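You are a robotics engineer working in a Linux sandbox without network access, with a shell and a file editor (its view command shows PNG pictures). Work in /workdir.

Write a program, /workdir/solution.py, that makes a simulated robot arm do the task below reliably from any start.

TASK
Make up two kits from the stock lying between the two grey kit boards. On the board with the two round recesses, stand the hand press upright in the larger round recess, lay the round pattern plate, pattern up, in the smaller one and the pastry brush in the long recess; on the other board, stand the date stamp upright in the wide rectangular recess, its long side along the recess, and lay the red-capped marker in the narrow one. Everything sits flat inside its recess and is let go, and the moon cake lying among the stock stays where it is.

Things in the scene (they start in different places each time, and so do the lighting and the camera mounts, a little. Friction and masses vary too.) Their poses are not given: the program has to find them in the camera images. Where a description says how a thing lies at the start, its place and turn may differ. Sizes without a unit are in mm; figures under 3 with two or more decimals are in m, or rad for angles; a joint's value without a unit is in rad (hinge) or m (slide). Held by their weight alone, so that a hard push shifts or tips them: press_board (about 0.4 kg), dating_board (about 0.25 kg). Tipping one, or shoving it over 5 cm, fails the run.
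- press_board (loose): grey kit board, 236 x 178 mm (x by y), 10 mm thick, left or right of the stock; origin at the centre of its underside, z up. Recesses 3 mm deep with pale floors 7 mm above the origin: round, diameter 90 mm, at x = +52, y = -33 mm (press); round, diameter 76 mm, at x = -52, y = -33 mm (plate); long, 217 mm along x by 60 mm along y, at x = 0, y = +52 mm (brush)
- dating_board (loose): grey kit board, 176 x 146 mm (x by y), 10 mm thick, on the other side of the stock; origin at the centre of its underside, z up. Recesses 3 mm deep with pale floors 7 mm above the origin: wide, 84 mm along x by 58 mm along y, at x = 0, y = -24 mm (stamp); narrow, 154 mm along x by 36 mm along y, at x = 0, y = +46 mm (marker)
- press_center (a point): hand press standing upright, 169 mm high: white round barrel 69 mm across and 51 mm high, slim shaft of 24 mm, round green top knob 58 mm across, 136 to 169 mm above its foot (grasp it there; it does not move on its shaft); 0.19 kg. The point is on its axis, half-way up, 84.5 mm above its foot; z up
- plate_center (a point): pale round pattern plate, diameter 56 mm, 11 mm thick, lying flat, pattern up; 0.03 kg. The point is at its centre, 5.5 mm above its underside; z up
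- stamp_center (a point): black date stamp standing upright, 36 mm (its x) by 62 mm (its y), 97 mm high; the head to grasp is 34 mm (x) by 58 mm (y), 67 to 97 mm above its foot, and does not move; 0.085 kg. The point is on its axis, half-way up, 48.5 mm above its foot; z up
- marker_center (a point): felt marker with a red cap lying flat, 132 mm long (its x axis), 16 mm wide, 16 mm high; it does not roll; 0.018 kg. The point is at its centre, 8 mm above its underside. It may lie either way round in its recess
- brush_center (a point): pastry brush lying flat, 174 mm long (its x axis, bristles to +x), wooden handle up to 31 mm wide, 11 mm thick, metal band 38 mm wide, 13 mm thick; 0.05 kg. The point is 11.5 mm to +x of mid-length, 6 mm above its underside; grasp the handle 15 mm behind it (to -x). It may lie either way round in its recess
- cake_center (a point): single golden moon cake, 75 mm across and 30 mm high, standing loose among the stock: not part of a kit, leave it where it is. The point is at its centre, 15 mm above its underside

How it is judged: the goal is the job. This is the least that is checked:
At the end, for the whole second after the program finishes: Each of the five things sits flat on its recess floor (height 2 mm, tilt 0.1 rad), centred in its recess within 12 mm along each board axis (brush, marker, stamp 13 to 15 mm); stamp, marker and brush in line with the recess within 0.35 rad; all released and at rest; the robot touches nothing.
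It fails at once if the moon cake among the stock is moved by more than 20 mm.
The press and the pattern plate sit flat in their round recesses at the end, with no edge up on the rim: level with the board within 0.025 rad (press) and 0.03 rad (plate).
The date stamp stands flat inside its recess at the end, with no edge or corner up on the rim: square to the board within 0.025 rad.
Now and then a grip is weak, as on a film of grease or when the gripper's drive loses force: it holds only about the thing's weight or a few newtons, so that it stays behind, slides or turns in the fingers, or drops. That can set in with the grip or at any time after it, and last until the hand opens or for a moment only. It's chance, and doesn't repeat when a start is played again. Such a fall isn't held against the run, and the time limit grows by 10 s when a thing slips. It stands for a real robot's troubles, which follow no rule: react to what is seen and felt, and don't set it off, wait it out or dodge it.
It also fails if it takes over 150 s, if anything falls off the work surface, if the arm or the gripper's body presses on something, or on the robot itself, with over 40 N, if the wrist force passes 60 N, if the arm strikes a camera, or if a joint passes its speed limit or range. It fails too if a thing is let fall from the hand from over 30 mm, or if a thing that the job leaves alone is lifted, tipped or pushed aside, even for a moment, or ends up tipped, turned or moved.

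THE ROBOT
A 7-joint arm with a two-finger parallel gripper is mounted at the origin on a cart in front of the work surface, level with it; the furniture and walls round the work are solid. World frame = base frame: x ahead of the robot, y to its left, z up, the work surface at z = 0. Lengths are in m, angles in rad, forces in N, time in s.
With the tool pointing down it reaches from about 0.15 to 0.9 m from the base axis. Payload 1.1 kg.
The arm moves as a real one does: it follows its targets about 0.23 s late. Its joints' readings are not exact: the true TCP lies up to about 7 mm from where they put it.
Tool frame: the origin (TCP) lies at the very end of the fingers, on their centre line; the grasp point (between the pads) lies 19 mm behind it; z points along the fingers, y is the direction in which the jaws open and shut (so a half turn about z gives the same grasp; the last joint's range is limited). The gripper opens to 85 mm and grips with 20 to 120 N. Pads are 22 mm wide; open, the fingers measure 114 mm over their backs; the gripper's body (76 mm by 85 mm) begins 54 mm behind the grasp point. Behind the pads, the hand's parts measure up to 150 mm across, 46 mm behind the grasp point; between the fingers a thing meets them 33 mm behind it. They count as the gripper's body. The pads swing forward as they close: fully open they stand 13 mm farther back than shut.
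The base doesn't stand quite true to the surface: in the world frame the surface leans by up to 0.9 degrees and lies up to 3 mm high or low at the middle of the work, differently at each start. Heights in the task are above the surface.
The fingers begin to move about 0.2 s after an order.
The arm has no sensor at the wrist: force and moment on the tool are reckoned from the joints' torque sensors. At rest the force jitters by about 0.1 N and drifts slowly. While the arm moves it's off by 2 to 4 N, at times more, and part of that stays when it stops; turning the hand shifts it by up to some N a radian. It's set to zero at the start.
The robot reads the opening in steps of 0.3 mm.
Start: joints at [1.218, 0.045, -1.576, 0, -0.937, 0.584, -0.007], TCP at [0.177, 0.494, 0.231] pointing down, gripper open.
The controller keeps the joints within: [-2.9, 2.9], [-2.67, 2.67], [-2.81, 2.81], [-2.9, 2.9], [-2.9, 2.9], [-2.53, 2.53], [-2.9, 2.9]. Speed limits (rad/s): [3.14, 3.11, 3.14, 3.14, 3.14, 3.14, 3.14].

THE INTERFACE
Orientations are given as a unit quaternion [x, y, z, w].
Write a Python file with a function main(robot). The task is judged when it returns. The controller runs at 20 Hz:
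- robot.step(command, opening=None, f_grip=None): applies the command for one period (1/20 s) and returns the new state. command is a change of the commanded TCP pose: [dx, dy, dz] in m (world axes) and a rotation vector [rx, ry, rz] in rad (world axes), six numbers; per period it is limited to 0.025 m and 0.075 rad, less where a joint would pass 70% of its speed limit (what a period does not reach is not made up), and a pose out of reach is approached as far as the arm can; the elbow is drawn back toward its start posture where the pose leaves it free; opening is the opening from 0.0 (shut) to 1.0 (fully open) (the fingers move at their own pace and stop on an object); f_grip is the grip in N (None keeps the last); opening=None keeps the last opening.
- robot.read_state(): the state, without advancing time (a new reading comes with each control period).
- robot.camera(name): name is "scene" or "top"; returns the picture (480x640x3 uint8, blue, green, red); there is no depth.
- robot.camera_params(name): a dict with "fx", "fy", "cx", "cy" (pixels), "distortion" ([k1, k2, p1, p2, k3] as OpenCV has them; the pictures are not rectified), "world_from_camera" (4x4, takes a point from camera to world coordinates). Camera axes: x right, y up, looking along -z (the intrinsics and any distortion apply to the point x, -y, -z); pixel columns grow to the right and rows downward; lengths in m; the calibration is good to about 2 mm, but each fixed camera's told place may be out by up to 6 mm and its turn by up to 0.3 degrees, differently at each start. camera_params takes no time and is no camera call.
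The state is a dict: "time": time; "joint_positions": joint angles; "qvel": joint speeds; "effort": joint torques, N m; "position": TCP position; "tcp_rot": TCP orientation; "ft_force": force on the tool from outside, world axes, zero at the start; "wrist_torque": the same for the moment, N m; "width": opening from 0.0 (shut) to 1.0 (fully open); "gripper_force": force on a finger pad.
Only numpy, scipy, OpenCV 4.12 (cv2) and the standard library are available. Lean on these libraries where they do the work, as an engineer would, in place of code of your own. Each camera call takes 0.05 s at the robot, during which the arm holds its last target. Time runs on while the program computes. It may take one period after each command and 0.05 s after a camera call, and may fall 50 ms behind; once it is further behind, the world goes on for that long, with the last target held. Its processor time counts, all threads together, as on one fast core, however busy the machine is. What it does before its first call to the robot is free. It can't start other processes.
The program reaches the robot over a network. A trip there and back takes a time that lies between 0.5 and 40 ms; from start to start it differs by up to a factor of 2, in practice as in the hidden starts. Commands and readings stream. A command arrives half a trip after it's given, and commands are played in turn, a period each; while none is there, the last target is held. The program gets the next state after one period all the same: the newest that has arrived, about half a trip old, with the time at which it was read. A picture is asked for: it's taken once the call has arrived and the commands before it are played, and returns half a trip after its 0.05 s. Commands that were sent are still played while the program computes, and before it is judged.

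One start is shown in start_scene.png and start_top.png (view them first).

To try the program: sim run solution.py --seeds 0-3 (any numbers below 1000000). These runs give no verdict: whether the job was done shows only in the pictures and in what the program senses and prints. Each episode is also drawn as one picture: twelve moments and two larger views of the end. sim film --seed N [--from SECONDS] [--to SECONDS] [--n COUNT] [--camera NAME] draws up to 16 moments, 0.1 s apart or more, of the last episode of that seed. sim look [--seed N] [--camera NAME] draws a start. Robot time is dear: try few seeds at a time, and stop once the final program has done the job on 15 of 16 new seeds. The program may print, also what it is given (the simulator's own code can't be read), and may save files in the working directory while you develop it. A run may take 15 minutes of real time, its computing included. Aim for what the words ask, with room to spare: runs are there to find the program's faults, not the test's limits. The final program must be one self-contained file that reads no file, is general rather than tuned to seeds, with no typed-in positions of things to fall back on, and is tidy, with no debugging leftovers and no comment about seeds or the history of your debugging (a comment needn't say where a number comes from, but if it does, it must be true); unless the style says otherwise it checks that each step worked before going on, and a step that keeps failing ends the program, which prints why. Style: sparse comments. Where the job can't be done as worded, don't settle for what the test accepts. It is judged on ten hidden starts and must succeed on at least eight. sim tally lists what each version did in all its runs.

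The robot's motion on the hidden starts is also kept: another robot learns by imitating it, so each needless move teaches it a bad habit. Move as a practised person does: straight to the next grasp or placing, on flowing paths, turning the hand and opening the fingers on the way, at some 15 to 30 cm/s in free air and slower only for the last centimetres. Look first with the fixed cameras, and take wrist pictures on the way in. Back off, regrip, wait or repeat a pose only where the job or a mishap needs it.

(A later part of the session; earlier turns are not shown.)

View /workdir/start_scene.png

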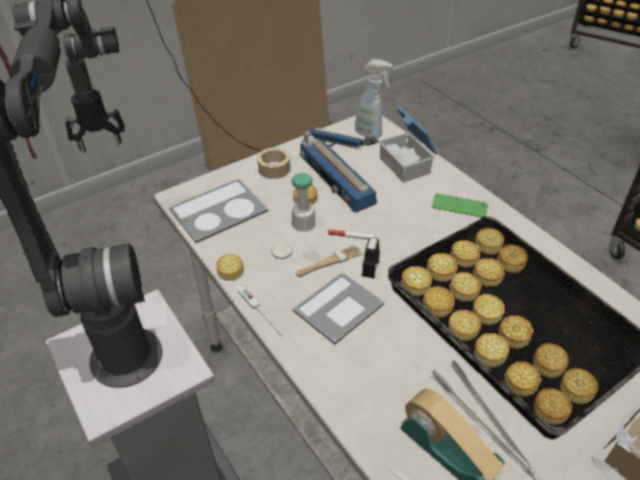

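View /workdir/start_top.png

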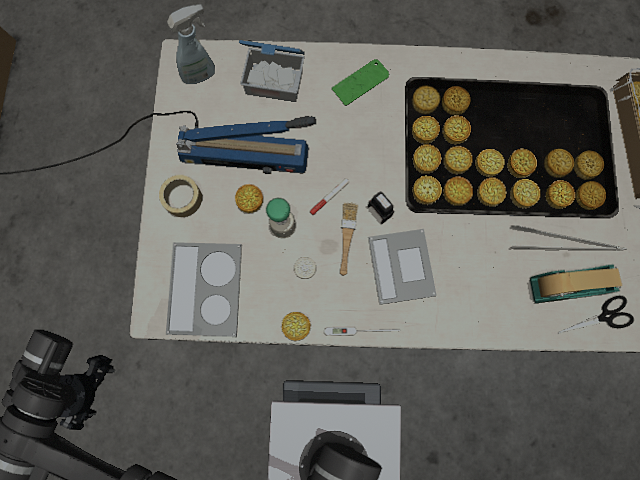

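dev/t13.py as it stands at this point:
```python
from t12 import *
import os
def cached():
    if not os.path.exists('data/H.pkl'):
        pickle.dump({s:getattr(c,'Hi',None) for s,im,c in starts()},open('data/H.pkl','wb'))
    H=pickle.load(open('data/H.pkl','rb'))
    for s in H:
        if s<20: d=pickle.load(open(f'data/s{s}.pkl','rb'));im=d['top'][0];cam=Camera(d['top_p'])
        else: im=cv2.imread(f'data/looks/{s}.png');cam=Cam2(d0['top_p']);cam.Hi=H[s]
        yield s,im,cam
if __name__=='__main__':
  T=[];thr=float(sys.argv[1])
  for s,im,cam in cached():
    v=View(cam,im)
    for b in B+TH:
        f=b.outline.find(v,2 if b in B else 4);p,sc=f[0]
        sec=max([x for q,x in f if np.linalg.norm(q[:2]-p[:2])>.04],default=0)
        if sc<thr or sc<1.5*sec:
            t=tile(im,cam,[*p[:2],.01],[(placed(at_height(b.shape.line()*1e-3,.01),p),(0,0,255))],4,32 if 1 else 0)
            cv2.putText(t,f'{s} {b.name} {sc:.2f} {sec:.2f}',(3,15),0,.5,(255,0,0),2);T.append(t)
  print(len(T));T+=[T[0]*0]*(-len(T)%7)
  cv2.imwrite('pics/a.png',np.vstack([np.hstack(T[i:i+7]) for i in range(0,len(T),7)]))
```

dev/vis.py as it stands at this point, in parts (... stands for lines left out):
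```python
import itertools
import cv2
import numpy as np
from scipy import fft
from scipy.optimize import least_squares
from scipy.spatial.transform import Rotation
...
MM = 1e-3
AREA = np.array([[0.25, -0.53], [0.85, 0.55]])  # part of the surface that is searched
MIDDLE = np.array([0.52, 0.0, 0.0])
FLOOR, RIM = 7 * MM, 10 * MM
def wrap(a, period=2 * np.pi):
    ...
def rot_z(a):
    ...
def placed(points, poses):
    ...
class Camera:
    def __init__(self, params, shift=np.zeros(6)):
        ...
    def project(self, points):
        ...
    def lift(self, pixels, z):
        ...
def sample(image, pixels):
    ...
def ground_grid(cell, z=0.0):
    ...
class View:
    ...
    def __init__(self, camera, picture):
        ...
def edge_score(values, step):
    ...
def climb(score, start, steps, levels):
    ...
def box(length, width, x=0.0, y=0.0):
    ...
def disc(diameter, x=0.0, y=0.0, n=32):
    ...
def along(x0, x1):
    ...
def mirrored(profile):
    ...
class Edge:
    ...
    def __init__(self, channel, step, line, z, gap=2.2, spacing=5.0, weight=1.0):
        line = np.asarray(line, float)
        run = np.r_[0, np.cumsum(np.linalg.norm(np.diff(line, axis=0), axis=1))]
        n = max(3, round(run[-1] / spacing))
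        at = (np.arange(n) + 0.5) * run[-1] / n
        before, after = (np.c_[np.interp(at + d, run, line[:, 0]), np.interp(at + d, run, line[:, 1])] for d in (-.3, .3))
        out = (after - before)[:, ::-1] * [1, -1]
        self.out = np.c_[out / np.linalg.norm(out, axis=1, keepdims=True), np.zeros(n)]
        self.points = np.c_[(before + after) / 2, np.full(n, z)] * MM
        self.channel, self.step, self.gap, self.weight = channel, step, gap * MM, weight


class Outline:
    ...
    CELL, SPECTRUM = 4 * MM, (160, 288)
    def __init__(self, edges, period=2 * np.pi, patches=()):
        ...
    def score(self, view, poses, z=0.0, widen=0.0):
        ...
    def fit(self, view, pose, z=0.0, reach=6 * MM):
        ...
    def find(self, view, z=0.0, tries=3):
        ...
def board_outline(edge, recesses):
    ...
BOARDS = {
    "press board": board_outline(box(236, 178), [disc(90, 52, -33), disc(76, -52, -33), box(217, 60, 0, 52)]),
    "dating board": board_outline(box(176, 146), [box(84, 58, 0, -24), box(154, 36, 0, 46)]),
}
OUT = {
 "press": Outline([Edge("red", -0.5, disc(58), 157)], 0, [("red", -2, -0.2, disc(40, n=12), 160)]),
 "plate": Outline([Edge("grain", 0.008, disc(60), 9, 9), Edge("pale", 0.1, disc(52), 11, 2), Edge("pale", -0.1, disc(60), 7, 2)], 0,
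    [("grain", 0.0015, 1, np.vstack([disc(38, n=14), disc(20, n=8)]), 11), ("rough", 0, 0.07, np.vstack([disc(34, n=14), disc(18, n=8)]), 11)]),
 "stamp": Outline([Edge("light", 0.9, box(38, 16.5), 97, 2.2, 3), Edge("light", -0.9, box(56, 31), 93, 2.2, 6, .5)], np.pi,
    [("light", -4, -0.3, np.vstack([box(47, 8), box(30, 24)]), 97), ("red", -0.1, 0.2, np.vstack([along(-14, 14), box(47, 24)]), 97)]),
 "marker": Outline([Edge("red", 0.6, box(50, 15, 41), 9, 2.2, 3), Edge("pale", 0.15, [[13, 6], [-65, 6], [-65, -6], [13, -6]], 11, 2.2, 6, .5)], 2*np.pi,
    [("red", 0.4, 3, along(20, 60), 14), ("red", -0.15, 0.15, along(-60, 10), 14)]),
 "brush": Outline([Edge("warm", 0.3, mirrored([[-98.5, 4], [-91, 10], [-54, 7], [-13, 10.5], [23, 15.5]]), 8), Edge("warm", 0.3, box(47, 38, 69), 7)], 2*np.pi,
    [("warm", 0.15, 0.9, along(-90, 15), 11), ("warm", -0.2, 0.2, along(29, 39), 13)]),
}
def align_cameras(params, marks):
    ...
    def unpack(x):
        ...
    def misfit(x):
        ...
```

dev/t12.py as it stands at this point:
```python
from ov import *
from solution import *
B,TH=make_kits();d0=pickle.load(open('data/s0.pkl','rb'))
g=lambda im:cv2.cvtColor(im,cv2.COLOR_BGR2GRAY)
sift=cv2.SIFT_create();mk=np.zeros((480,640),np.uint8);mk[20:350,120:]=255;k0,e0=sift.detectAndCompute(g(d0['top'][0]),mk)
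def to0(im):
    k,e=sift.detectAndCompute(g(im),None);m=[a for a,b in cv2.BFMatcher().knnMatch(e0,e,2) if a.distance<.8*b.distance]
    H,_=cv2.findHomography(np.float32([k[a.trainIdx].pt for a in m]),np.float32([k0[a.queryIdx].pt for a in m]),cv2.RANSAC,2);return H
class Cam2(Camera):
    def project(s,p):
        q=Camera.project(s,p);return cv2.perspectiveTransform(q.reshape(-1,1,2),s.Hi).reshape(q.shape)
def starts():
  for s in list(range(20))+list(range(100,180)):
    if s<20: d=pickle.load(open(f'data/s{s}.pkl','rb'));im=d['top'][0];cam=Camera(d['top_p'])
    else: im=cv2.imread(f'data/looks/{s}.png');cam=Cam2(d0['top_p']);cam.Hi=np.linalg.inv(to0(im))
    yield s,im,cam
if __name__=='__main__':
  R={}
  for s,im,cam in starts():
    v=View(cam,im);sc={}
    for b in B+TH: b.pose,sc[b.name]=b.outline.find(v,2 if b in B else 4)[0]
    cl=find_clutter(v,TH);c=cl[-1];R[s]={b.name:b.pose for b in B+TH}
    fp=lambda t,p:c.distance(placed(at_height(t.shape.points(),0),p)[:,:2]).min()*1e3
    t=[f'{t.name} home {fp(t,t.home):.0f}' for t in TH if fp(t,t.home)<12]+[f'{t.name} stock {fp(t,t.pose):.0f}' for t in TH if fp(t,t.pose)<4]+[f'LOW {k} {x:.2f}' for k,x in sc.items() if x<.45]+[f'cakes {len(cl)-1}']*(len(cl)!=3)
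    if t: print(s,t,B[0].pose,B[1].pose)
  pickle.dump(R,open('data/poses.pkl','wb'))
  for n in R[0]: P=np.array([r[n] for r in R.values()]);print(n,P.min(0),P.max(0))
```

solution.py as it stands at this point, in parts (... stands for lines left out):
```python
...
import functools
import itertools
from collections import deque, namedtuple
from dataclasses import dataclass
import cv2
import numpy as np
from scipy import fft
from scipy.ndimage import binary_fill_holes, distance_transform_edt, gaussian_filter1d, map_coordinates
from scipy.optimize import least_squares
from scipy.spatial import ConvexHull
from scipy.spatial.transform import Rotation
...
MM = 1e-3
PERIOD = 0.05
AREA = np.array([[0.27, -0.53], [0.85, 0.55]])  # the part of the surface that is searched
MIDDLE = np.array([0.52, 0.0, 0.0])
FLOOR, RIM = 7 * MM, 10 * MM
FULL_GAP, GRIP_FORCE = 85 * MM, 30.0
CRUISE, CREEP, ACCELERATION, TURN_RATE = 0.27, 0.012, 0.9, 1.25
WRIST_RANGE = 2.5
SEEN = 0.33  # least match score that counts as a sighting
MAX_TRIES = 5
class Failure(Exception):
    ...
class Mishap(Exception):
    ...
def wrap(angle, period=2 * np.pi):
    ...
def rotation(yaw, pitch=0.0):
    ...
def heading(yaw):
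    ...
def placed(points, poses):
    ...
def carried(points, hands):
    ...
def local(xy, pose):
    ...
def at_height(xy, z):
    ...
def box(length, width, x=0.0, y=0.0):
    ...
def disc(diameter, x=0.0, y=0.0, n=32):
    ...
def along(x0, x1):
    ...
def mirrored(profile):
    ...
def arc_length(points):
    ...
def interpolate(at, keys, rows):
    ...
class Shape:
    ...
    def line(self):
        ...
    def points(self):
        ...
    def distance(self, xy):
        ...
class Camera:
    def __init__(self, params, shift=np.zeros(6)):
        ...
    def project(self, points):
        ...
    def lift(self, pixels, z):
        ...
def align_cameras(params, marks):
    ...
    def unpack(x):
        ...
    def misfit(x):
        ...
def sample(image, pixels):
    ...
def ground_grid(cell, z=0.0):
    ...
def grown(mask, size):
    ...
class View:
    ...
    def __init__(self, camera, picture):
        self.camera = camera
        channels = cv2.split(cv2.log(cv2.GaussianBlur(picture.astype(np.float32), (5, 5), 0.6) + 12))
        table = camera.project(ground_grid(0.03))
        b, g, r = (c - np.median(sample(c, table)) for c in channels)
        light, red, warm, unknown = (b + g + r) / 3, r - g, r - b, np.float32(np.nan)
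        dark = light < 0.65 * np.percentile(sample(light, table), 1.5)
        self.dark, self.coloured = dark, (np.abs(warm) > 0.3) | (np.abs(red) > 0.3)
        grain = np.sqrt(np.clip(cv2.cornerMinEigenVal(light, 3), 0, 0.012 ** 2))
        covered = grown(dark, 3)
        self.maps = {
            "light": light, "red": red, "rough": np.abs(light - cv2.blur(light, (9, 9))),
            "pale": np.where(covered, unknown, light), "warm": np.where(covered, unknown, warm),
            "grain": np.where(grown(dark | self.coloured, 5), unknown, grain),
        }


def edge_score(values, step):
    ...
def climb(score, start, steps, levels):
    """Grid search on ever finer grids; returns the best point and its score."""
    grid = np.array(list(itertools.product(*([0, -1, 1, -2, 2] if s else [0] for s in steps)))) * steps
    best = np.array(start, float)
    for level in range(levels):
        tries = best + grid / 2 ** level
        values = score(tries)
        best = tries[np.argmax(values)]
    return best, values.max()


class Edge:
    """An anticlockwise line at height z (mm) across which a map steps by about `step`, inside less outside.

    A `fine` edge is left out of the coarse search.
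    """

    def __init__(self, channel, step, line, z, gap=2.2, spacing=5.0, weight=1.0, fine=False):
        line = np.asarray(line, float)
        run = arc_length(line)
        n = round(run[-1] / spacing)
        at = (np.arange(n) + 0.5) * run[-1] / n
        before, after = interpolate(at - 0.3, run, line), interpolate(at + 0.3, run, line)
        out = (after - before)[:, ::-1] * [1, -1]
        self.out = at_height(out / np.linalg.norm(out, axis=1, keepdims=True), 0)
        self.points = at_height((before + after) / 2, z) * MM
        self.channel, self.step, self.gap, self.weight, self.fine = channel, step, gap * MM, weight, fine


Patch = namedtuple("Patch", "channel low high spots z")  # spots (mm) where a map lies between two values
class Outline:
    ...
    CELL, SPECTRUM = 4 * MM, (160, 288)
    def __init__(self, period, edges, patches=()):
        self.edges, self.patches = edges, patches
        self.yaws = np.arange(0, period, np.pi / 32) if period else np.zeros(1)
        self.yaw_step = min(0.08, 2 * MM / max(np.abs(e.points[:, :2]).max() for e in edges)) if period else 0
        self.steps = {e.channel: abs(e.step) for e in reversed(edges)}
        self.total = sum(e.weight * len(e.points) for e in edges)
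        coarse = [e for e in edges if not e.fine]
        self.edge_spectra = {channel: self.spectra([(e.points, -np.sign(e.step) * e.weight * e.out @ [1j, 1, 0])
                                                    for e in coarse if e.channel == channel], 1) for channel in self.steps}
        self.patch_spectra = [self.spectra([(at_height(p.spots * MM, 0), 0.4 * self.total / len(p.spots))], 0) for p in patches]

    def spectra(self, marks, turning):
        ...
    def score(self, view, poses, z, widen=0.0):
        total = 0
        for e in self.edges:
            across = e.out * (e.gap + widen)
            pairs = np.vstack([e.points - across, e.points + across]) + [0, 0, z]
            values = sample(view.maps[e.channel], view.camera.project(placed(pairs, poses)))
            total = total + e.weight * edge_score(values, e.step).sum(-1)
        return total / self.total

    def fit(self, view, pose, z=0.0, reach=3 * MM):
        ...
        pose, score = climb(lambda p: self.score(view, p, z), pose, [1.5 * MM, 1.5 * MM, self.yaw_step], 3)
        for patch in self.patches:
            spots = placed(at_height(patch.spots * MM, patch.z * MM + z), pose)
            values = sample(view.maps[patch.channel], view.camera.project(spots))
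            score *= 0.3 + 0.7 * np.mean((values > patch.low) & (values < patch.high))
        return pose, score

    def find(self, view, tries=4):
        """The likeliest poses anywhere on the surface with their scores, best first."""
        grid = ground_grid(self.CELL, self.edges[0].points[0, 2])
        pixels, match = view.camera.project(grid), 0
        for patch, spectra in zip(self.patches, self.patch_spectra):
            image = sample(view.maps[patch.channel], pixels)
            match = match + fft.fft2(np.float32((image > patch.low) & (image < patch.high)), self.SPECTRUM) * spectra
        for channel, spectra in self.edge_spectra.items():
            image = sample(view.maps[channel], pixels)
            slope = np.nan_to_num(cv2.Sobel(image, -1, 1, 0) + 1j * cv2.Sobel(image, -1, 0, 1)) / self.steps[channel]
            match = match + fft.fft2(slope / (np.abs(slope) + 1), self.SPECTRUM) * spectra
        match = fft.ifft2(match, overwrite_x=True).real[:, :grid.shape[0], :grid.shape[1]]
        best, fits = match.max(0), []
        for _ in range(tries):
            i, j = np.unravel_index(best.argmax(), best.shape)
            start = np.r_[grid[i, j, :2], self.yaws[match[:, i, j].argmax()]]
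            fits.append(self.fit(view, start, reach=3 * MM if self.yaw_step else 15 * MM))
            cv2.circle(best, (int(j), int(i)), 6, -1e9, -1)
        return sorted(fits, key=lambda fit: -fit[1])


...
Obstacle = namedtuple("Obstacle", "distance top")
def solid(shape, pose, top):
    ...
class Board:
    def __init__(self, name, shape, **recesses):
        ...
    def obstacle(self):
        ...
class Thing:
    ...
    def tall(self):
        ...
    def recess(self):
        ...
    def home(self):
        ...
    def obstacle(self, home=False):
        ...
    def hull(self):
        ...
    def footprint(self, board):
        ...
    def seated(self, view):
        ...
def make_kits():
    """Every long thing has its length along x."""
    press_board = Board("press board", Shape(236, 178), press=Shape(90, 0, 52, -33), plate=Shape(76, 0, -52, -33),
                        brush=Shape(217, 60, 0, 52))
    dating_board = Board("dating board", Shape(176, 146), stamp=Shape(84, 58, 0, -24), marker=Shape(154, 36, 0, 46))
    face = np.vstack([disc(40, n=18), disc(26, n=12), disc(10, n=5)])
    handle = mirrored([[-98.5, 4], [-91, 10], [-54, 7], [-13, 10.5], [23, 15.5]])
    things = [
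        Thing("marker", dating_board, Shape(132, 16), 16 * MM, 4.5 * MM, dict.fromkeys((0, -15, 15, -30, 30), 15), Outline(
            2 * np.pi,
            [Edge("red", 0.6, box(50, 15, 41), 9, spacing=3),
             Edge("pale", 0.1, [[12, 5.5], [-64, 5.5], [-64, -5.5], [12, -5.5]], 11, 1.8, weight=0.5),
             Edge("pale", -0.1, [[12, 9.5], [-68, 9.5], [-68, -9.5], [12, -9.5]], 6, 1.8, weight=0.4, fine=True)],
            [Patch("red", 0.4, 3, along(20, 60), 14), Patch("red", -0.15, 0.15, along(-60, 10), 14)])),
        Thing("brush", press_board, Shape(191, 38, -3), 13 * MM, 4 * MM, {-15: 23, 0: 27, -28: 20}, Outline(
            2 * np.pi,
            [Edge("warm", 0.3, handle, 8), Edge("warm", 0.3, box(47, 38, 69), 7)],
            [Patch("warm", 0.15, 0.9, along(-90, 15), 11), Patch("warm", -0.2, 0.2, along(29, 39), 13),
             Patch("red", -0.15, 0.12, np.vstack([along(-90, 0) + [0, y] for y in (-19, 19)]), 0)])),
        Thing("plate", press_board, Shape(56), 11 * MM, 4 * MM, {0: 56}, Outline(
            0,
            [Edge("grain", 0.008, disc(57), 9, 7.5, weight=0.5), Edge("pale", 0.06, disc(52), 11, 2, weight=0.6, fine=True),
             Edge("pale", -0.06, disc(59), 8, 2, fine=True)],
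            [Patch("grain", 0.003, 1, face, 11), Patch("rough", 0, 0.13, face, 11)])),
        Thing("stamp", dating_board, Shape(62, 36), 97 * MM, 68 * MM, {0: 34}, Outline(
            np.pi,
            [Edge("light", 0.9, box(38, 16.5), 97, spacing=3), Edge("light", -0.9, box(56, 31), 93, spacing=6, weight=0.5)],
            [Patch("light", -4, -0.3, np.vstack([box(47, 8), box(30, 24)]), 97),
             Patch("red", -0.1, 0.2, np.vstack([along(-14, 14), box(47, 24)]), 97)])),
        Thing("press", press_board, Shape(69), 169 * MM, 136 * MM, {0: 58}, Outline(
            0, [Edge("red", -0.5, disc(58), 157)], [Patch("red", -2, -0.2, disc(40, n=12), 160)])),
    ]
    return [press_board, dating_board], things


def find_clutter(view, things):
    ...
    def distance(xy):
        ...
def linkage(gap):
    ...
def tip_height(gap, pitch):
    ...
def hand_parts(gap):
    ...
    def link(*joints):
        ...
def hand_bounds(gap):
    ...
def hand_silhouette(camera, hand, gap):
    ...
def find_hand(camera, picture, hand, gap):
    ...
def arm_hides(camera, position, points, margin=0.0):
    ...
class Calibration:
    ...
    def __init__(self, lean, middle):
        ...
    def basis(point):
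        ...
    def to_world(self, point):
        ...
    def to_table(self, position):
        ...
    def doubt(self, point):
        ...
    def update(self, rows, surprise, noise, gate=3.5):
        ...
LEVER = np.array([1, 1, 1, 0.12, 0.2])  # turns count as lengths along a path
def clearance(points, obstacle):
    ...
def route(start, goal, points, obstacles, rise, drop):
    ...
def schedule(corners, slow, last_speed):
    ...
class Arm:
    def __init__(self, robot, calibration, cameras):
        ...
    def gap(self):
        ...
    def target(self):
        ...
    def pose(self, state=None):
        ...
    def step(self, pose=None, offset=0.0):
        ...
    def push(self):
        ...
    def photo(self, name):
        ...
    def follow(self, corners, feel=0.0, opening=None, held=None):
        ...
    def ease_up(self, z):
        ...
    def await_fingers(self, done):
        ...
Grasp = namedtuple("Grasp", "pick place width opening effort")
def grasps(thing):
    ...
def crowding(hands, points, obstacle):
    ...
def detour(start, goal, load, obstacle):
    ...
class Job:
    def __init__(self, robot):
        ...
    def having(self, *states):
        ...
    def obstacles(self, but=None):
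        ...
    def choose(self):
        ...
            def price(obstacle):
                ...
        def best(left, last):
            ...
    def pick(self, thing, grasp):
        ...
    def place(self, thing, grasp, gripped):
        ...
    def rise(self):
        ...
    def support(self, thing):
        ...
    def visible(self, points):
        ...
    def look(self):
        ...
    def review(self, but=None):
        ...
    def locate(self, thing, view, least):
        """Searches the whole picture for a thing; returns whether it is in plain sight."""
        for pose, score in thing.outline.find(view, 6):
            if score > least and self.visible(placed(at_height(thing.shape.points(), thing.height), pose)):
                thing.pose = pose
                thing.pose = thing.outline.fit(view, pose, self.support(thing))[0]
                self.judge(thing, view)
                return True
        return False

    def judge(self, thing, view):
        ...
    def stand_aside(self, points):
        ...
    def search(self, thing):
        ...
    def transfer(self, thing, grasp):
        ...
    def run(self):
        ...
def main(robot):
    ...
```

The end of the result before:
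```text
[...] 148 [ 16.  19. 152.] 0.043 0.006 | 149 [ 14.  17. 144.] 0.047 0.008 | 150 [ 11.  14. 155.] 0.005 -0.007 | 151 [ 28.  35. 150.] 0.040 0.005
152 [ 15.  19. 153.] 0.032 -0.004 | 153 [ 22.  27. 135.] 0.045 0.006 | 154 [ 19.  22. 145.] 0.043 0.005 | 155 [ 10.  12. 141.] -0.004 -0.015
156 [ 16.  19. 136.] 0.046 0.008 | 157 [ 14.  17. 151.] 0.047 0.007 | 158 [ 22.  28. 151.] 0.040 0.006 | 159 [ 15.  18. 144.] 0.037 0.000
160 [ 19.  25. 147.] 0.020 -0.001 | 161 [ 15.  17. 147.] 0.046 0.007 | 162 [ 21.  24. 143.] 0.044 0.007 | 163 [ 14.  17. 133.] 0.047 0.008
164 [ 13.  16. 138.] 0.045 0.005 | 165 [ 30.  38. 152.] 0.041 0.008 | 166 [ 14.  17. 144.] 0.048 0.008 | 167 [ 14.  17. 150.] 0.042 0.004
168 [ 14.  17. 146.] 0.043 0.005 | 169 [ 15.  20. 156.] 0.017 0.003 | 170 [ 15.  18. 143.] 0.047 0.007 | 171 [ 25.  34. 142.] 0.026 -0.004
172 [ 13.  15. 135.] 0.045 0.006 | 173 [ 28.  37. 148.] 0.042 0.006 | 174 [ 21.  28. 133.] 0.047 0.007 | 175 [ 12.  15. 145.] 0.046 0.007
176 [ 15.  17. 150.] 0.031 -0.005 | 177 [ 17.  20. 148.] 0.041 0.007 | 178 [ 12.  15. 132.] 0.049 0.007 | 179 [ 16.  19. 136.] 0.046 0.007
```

```bash
cd /workdir && export OMP_NUM_THREADS=1 OPENBLAS_NUM_THREADS=1; python3 - <<'E'
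s=open('solution.py').read()
old=s[s.index("        channels = cv2.split(cv2.log("):s.index("        dark = light < 0.65")]
new='''        table = camera.project(ground_grid(0.03))
        picture = cv2.GaussianBlur(picture.astype(np.float32), (5, 5), 0.6)
        haze = np.percentile(sample(cv2.extractChannel(picture, 0), table), 2)
        b, g, r = cv2.split(cv2.log(np.maximum(picture + np.float32(30 - haze), 10)))
        light, red, warm = (m - np.median(sample(m, table)) for m in ((b + g + r) / 3, r - g, r - b))
        unknown = np.float32(np.nan)
'''
s=s.replace(old,new)
open('solution.py','w').write(s)
E
python3 dev/t13.py 0.40
```

View /workdir/pics/a.png

```text
42
```

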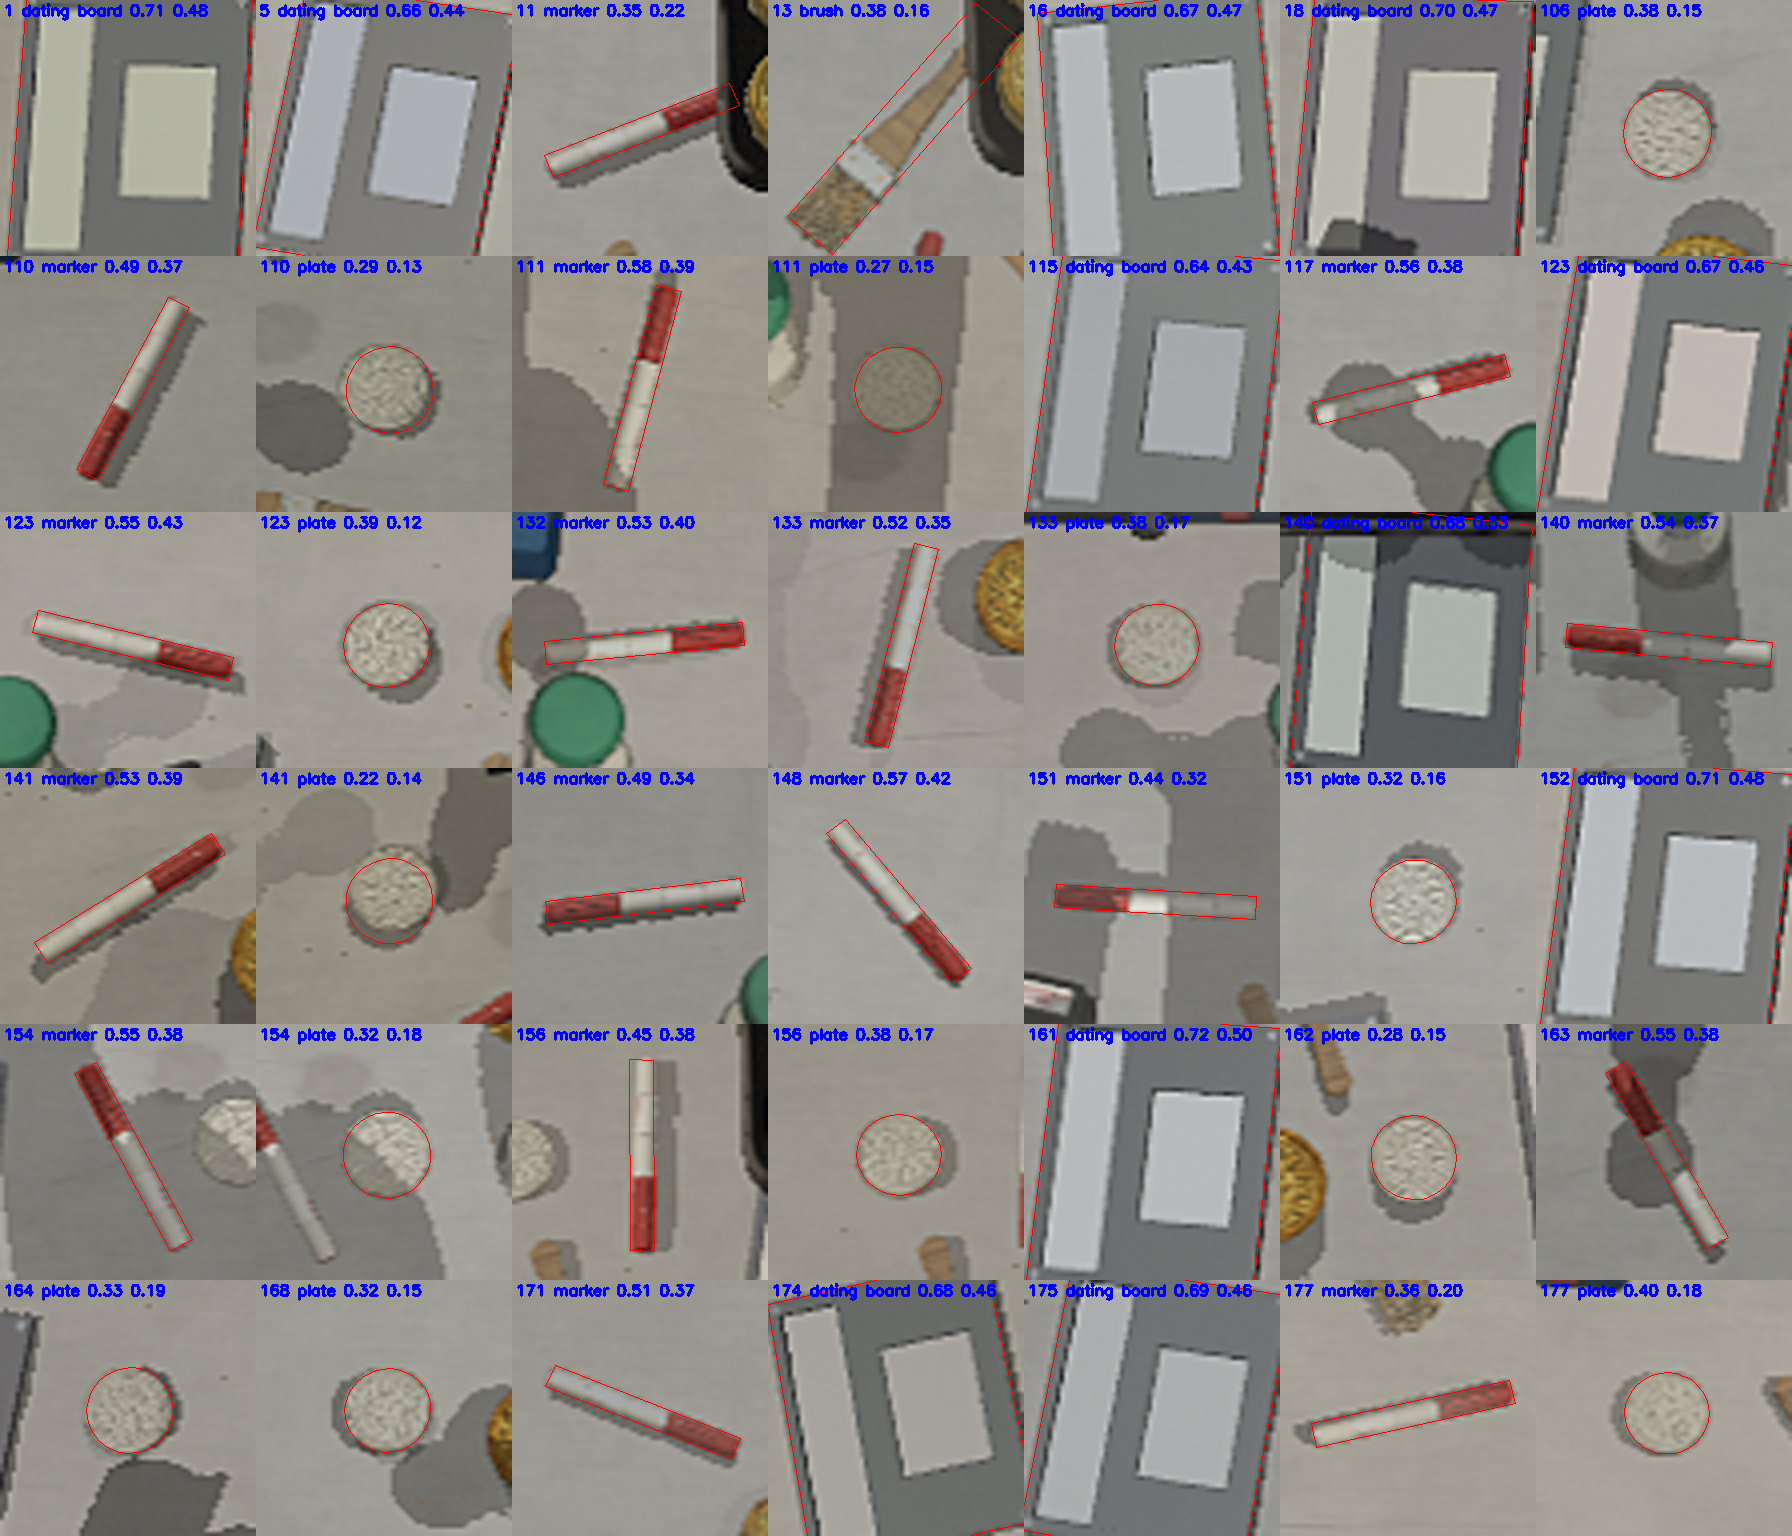

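```bash
cd /workdir && export OMP_NUM_THREADS=1 OPENBLAS_NUM_THREADS=1; python3 - <<'E'
s=open('solution.py').read()
s=s.replace('''    A `fine` edge is left out of the coarse search.
''','''    A `fine` edge is left out of the coarse search; a `bonus` edge can only raise the score.
''')
s=s.replace("weight=1.0, fine=False):","weight=1.0, fine=False, bonus=False):")
s=s.replace("        self.channel, self.step, self.gap, self.weight, self.fine = channel, step, gap * MM, weight, fine\n","        self.channel, self.step, self.gap, self.weight = channel, step, gap * MM, weight\n        self.fine, self.bonus = fine or bonus, bonus\n")
s=s.replace("        self.steps = {e.channel: abs(e.step) for e in reversed(edges)}\n        self.total = sum(e.weight * len(e.points) for e in edges)\n        coarse = [e for e in edges if not e.fine]\n",
"        self.total = sum(e.weight * len(e.points) for e in edges if not e.bonus)\n        coarse = [e for e in edges if not e.fine]\n        self.steps = {e.channel: abs(e.step) for e in coarse}\n")
s=s.replace("            total = total + e.weight * edge_score(values, e.step).sum(-1)\n","            total = total + e.weight * np.maximum(edge_score(values, e.step).sum(-1), 0 if e.bonus else -np.inf)\n")
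s=s.replace('''Edge("pale", -0.06, disc(59), 8, 2, fine=True)],''','''Edge("pale", -0.06, disc(59), 8, 2, fine=True), Edge("warm", 0.04, disc(56), 9, 3, weight=0.8, bonus=True)],''')
open('solution.py','w').write(s)
E
python3 dev/t13.py 0.42; python3 dev/t9.py 0d0807 a80f52 28b5ac 559d4f 4eafb0| tail -40; cat dev/t9.py
```

View /workdir/pics/a.png

```text
30
0d0807 ma 0.61/0.10 d2 | br 0.60/0.15 d4 | pl 0.78/0.18 d4 | st 0.57/0.35 d4 | pr 0.65/0.21 d4 | 
a80f52 ma 0.47/0.11 d3 | br 0.62/0.11 d3 | pl 0.18/0.77 d293 | st 0.56/0.38 d2 | pr 0.63/0.22 d7 | 
28b5ac ma 0.66/0.10 d4 | br 0.53/0.17 d3 | pl 0.83/0.22 d2 | st 0.54/0.30 d4 | pr 0.63/0.18 d4 | 
559d4f ma 0.66/0.11 d4 | br 0.64/0.15 d3 | pl 0.83/0.22 d3 | st 0.54/0.25 d4 | pr 0.63/0.20 d7 | 
4eafb0 ma 0.69/0.10 d4 | br 0.54/0.14 d5 | pl 0.81/0.18 d4 | st 0.52/0.40 d8 | pr 0.64/0.20 d5 | 
0 ma 0.64/0.10 | br 0.63/0.10 | pl 0.89/0.19 | st 0.65/0.22 | pr 0.63/0.21 | 
1 ma 0.60/0.11 | br 0.62/0.10 | pl 0.89/0.23 | st 0.57/0.22 | pr 0.61/0.20 | 
2 ma 0.66/0.10 | br 0.62/0.19 | pl 0.89/0.21 | st 0.64/0.28 | pr 0.61/0.20 | 
3 ma 0.63/0.11 | br 0.62/0.10 | pl 0.92/0.18 | st 0.55/0.25 | pr 0.62/0.22 | 
4 ma 0.64/0.10 | br 0.62/0.24 | pl 0.67/0.23 | st 0.58/0.27 | pr 0.62/0.22 | 
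5 ma 0.63/0.10 | br 0.63/0.28 | pl 0.84/0.27 | st 0.58/0.28 | pr 0.62/0.20 | 
6 ma 0.60/0.09 | br 0.60/0.09 | pl 0.85/0.20 | st 0.51/0.25 | pr 0.55/0.16 | 
7 ma 0.63/0.11 | br 0.62/0.19 | pl 0.97/0.18 | st 0.52/0.28 | pr 0.62/0.19 | 
8 ma 0.66/0.10 | br 0.63/0.29 | pl 0.92/0.25 | st 0.57/0.26 | pr 0.62/0.19 | 
9 ma 0.61/0.11 | br 0.62/0.09 | pl 0.86/0.18 | st 0.60/0.26 | pr 0.61/0.19 | 
10 ma 0.57/0.08 | br 0.59/0.16 | pl 0.79/0.29 | st 0.51/0.26 | pr 0.57/0.16 | 
11 ma 0.35/0.10 | br 0.62/0.11 | pl 0.81/0.24 | st 0.67/0.24 | pr 0.62/0.18 | 
12 ma 0.59/0.11 | br 0.62/0.09 | pl 0.93/0.20 | st 0.53/0.25 | pr 0.66/0.21 | 
13 ma 0.62/0.10 | br 0.38/0.09 | pl 0.87/0.21 | st 0.56/0.24 | pr 0.57/0.16 | 
14 ma 0.62/0.09 | br 0.61/0.11 | pl 0.92/0.20 | st 0.54/0.24 | pr 0.64/0.18 | 
15 ma 0.55/0.08 | br 0.58/0.22 | pl 0.79/0.25 | st 0.50/0.26 | pr 0.51/0.12 | 
16 ma 0.64/0.11 | br 0.63/0.18 | pl 0.89/0.16 | st 0.53/0.26 | pr 0.62/0.20 | 
17 ma 0.61/0.10 | br 0.58/0.27 | pl 0.86/0.21 | st 0.52/0.23 | pr 0.53/0.16 | 
18 ma 0.64/0.10 | br 0.52/0.10 | pl 0.94/0.23 | st 0.62/0.24 | pr 0.61/0.18 | 
19 ma 0.60/0.08 | br 0.58/0.18 | pl 0.86/0.18 | st 0.50/0.24 | pr 0.59/0.14 | 
from ov import *
from solution import *
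import time
B,TH=make_kits()
def show(v,name,truth=None):
    t=''
    for th in TH:
        p,s=th.outline.find(v)[0];m=v.im.copy();th.pose=p
        cv2.fillConvexPoly(m,cv2.convexHull(np.int32(v.camera.project(th.hull()))),(160,160,160))
        t+=f'{th.name[:2]} {s:.2f}/{th.outline.find(View(v.camera,m),6)[0][1]:.2f}'+(f' d{np.linalg.norm(p[:2]-truth[th.name][1][:2])*1e3:.0f}' if truth else '')+' | '
    print(name,t)
for h in sys.argv[1:]:
    LOG,PICS,cams,X,cal=load(h);v=View(cams['top'],PICS[-2][3]);v.im=PICS[-2][3];show(v,h,X['things'])
for s in range(20):
    d=pickle.load(open(f'data/s{s}.pkl','rb'));v=View(Camera(d['top_p']),d['top'][0]);v.im=d['top'][0];show(v,s)
```

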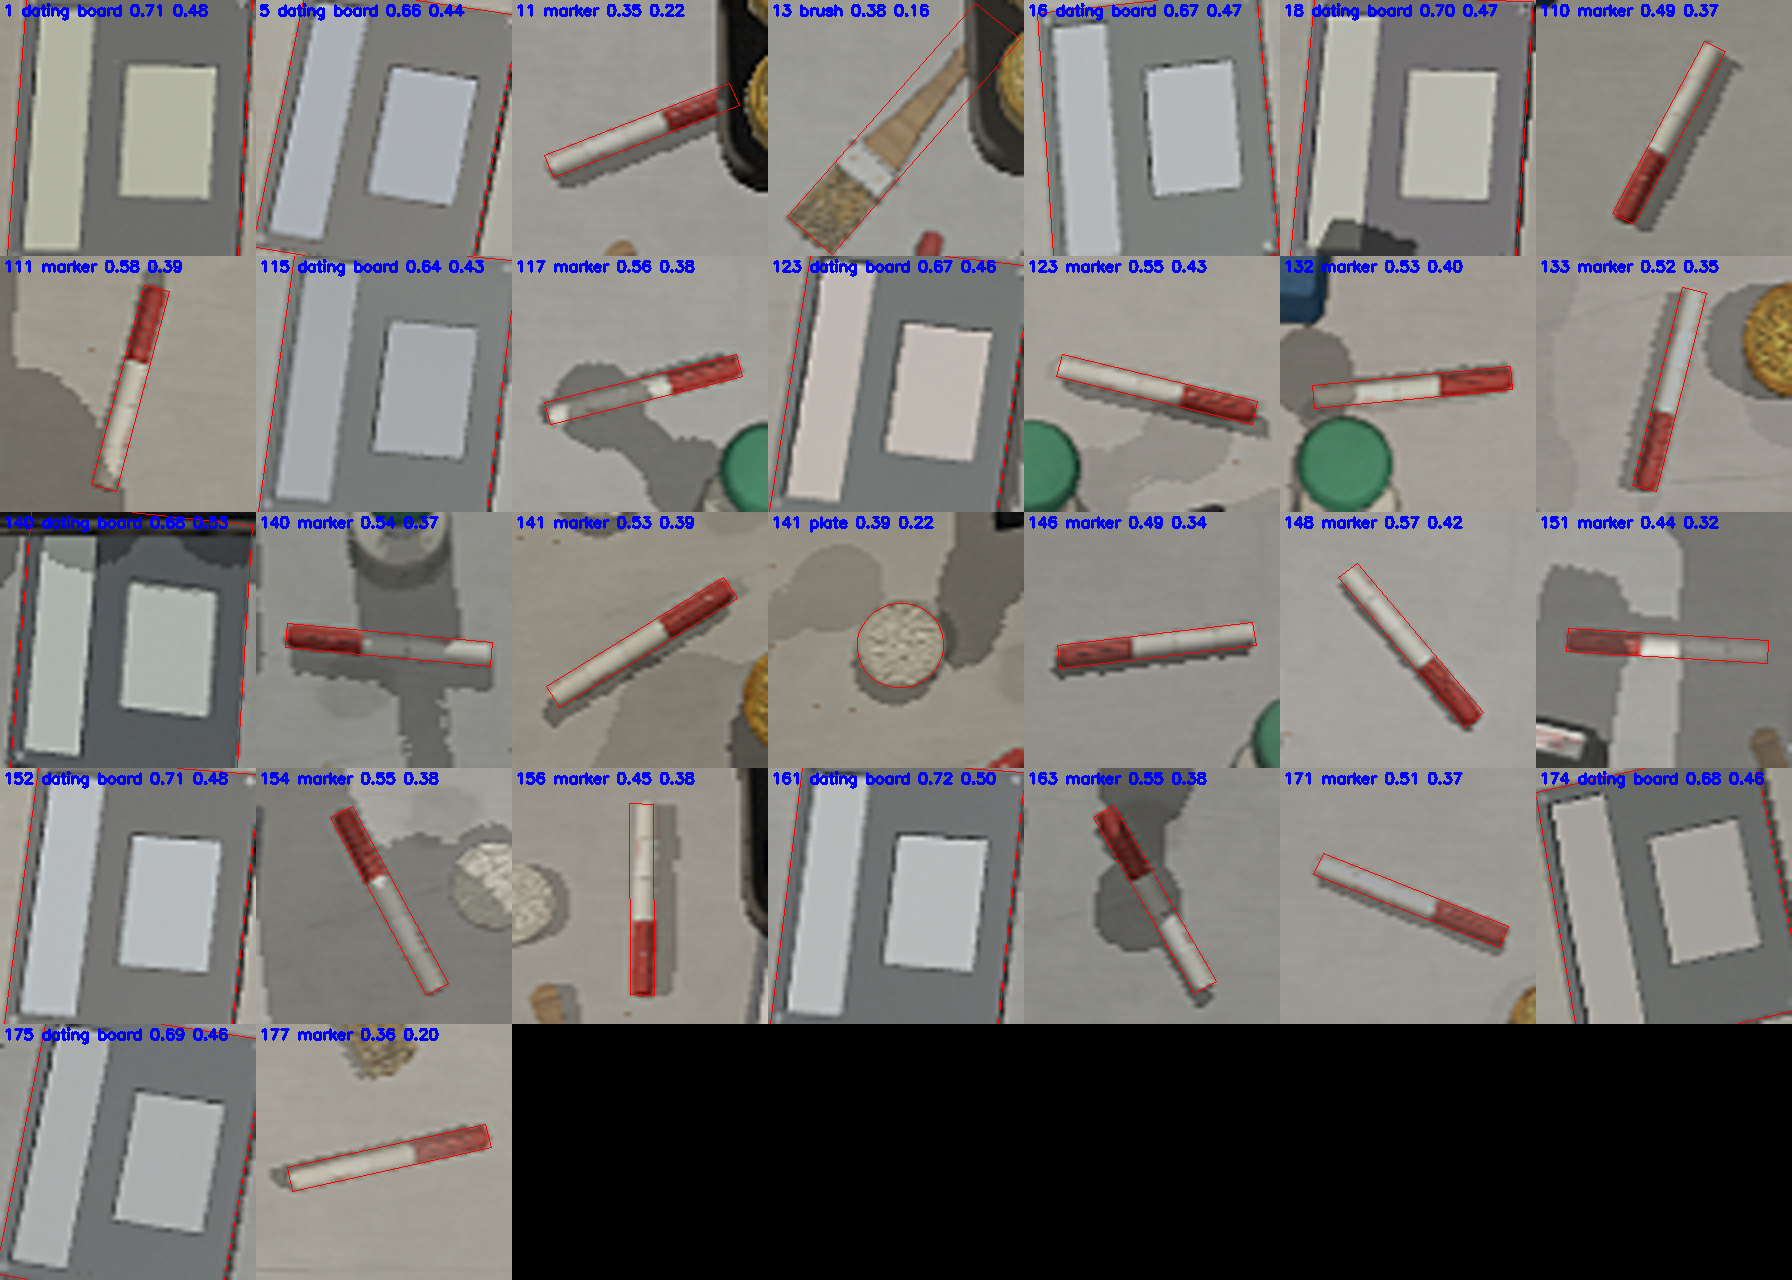

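```bash
cd /workdir && export OMP_NUM_THREADS=1 OPENBLAS_NUM_THREADS=1; sed -i 's/def find(self, view, tries=4)/def find(self, view, tries=6)/; s/thing.outline.find(view, 6)/thing.outline.find(view)/' solution.py; python3 dev/t12.py | sed 's/LOW [a-z]* 0...//g' | grep -E "home|stock|cakes"; python3 - <<'E'
import cv2,numpy as np,pickle
T=[]
for s in (14,151,128,140,13,18,147,143):
    im=pickle.load(open(f'data/s{s}.pkl','rb'))['top'][0] if s<20 else cv2.imread(f'data/looks/{s}.png')
    T.append(cv2.resize(im[140:370,280:530],None,fx=2,fy=2,interpolation=cv2.INTER_CUBIC))
cv2.imwrite('pics/a.png',np.vstack([np.hstack(T[:4]),np.hstack(T[4:])]))
E
```

View /workdir/pics/a.png

```text
4 ['plate stock 1'] [0.45 0.36 6.1 ] [ 0.51 -0.27  6.15]
7 ['marker stock -2'] [ 0.44 -0.29  6.17] [0.45 0.4  0.14]
11 ['marker stock -11', ''] [0.44 0.32 6.1 ] [ 0.41 -0.29  6.14]
13 ['brush stock -30', ''] [ 0.47 -0.27  6.19] [0.47 0.33 6.08]
14 ['brush home -20', 'press home -23'] [ 0.58 -0.27  0.15] [0.41 0.39 0.09]
18 ['brush stock -19'] [ 0.44 -0.28  6.11] [0.43 0.4  0.03]
19 ['marker stock -1'] [ 0.52 -0.28  6.1 ] [0.4  0.27 0.02]
112 ['marker stock -9'] [0.53 0.24 6.08] [ 0.4  -0.37  6.19]
113 ['marker home 9'] [0.44 0.35 0.04] [ 0.56 -0.22  6.15]
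119 ['brush stock 4'] [0.48 0.25 6.13] [ 0.48 -0.3   6.09]
126 ['plate stock -4'] [0.47 0.35 0.18] [ 0.4  -0.32  0.18]
127 ['marker home 11'] [0.45 0.32 0.16] [ 0.57 -0.31  0.12]
128 ['brush home -1'] [ 0.55 -0.24 -0.04] [0.41 0.3  0.14]
140 ['marker home -0'] [0.44 0.4  6.17] [ 0.57 -0.34  6.17]
141 ['brush home 9', 'press home 7', ''] [ 0.55 -0.19  6.15] [0.4  0.27 6.2 ]
143 ['brush stock -6', 'plate stock -4'] [0.44 0.35 0.06] [ 0.46 -0.18  6.13]
144 ['plate stock 0'] [ 0.46 -0.28  6.12] [0.46 0.28 0.13]
147 ['brush stock -11'] [ 0.46 -0.32  0.02] [0.42 0.32 0.08]
148 ['brush home 7', 'press home 9'] [ 0.54 -0.28  0.06] [0.5  0.21 6.17]
151 ['brush home -11', 'press home -10', ''] [ 0.57 -0.27  0.07] [0.42 0.32 0.17]
156 ['brush home 4', ''] [ 0.53 -0.25  6.11] [0.41 0.33 0.09]
165 ['marker stock -11', ''] [0.45 0.33 0.17] [ 0.51 -0.26  0.19]
177 ['', 'cakes 1'] [ 0.51 -0.28  0.01] [0.41 0.32 0.16]
```

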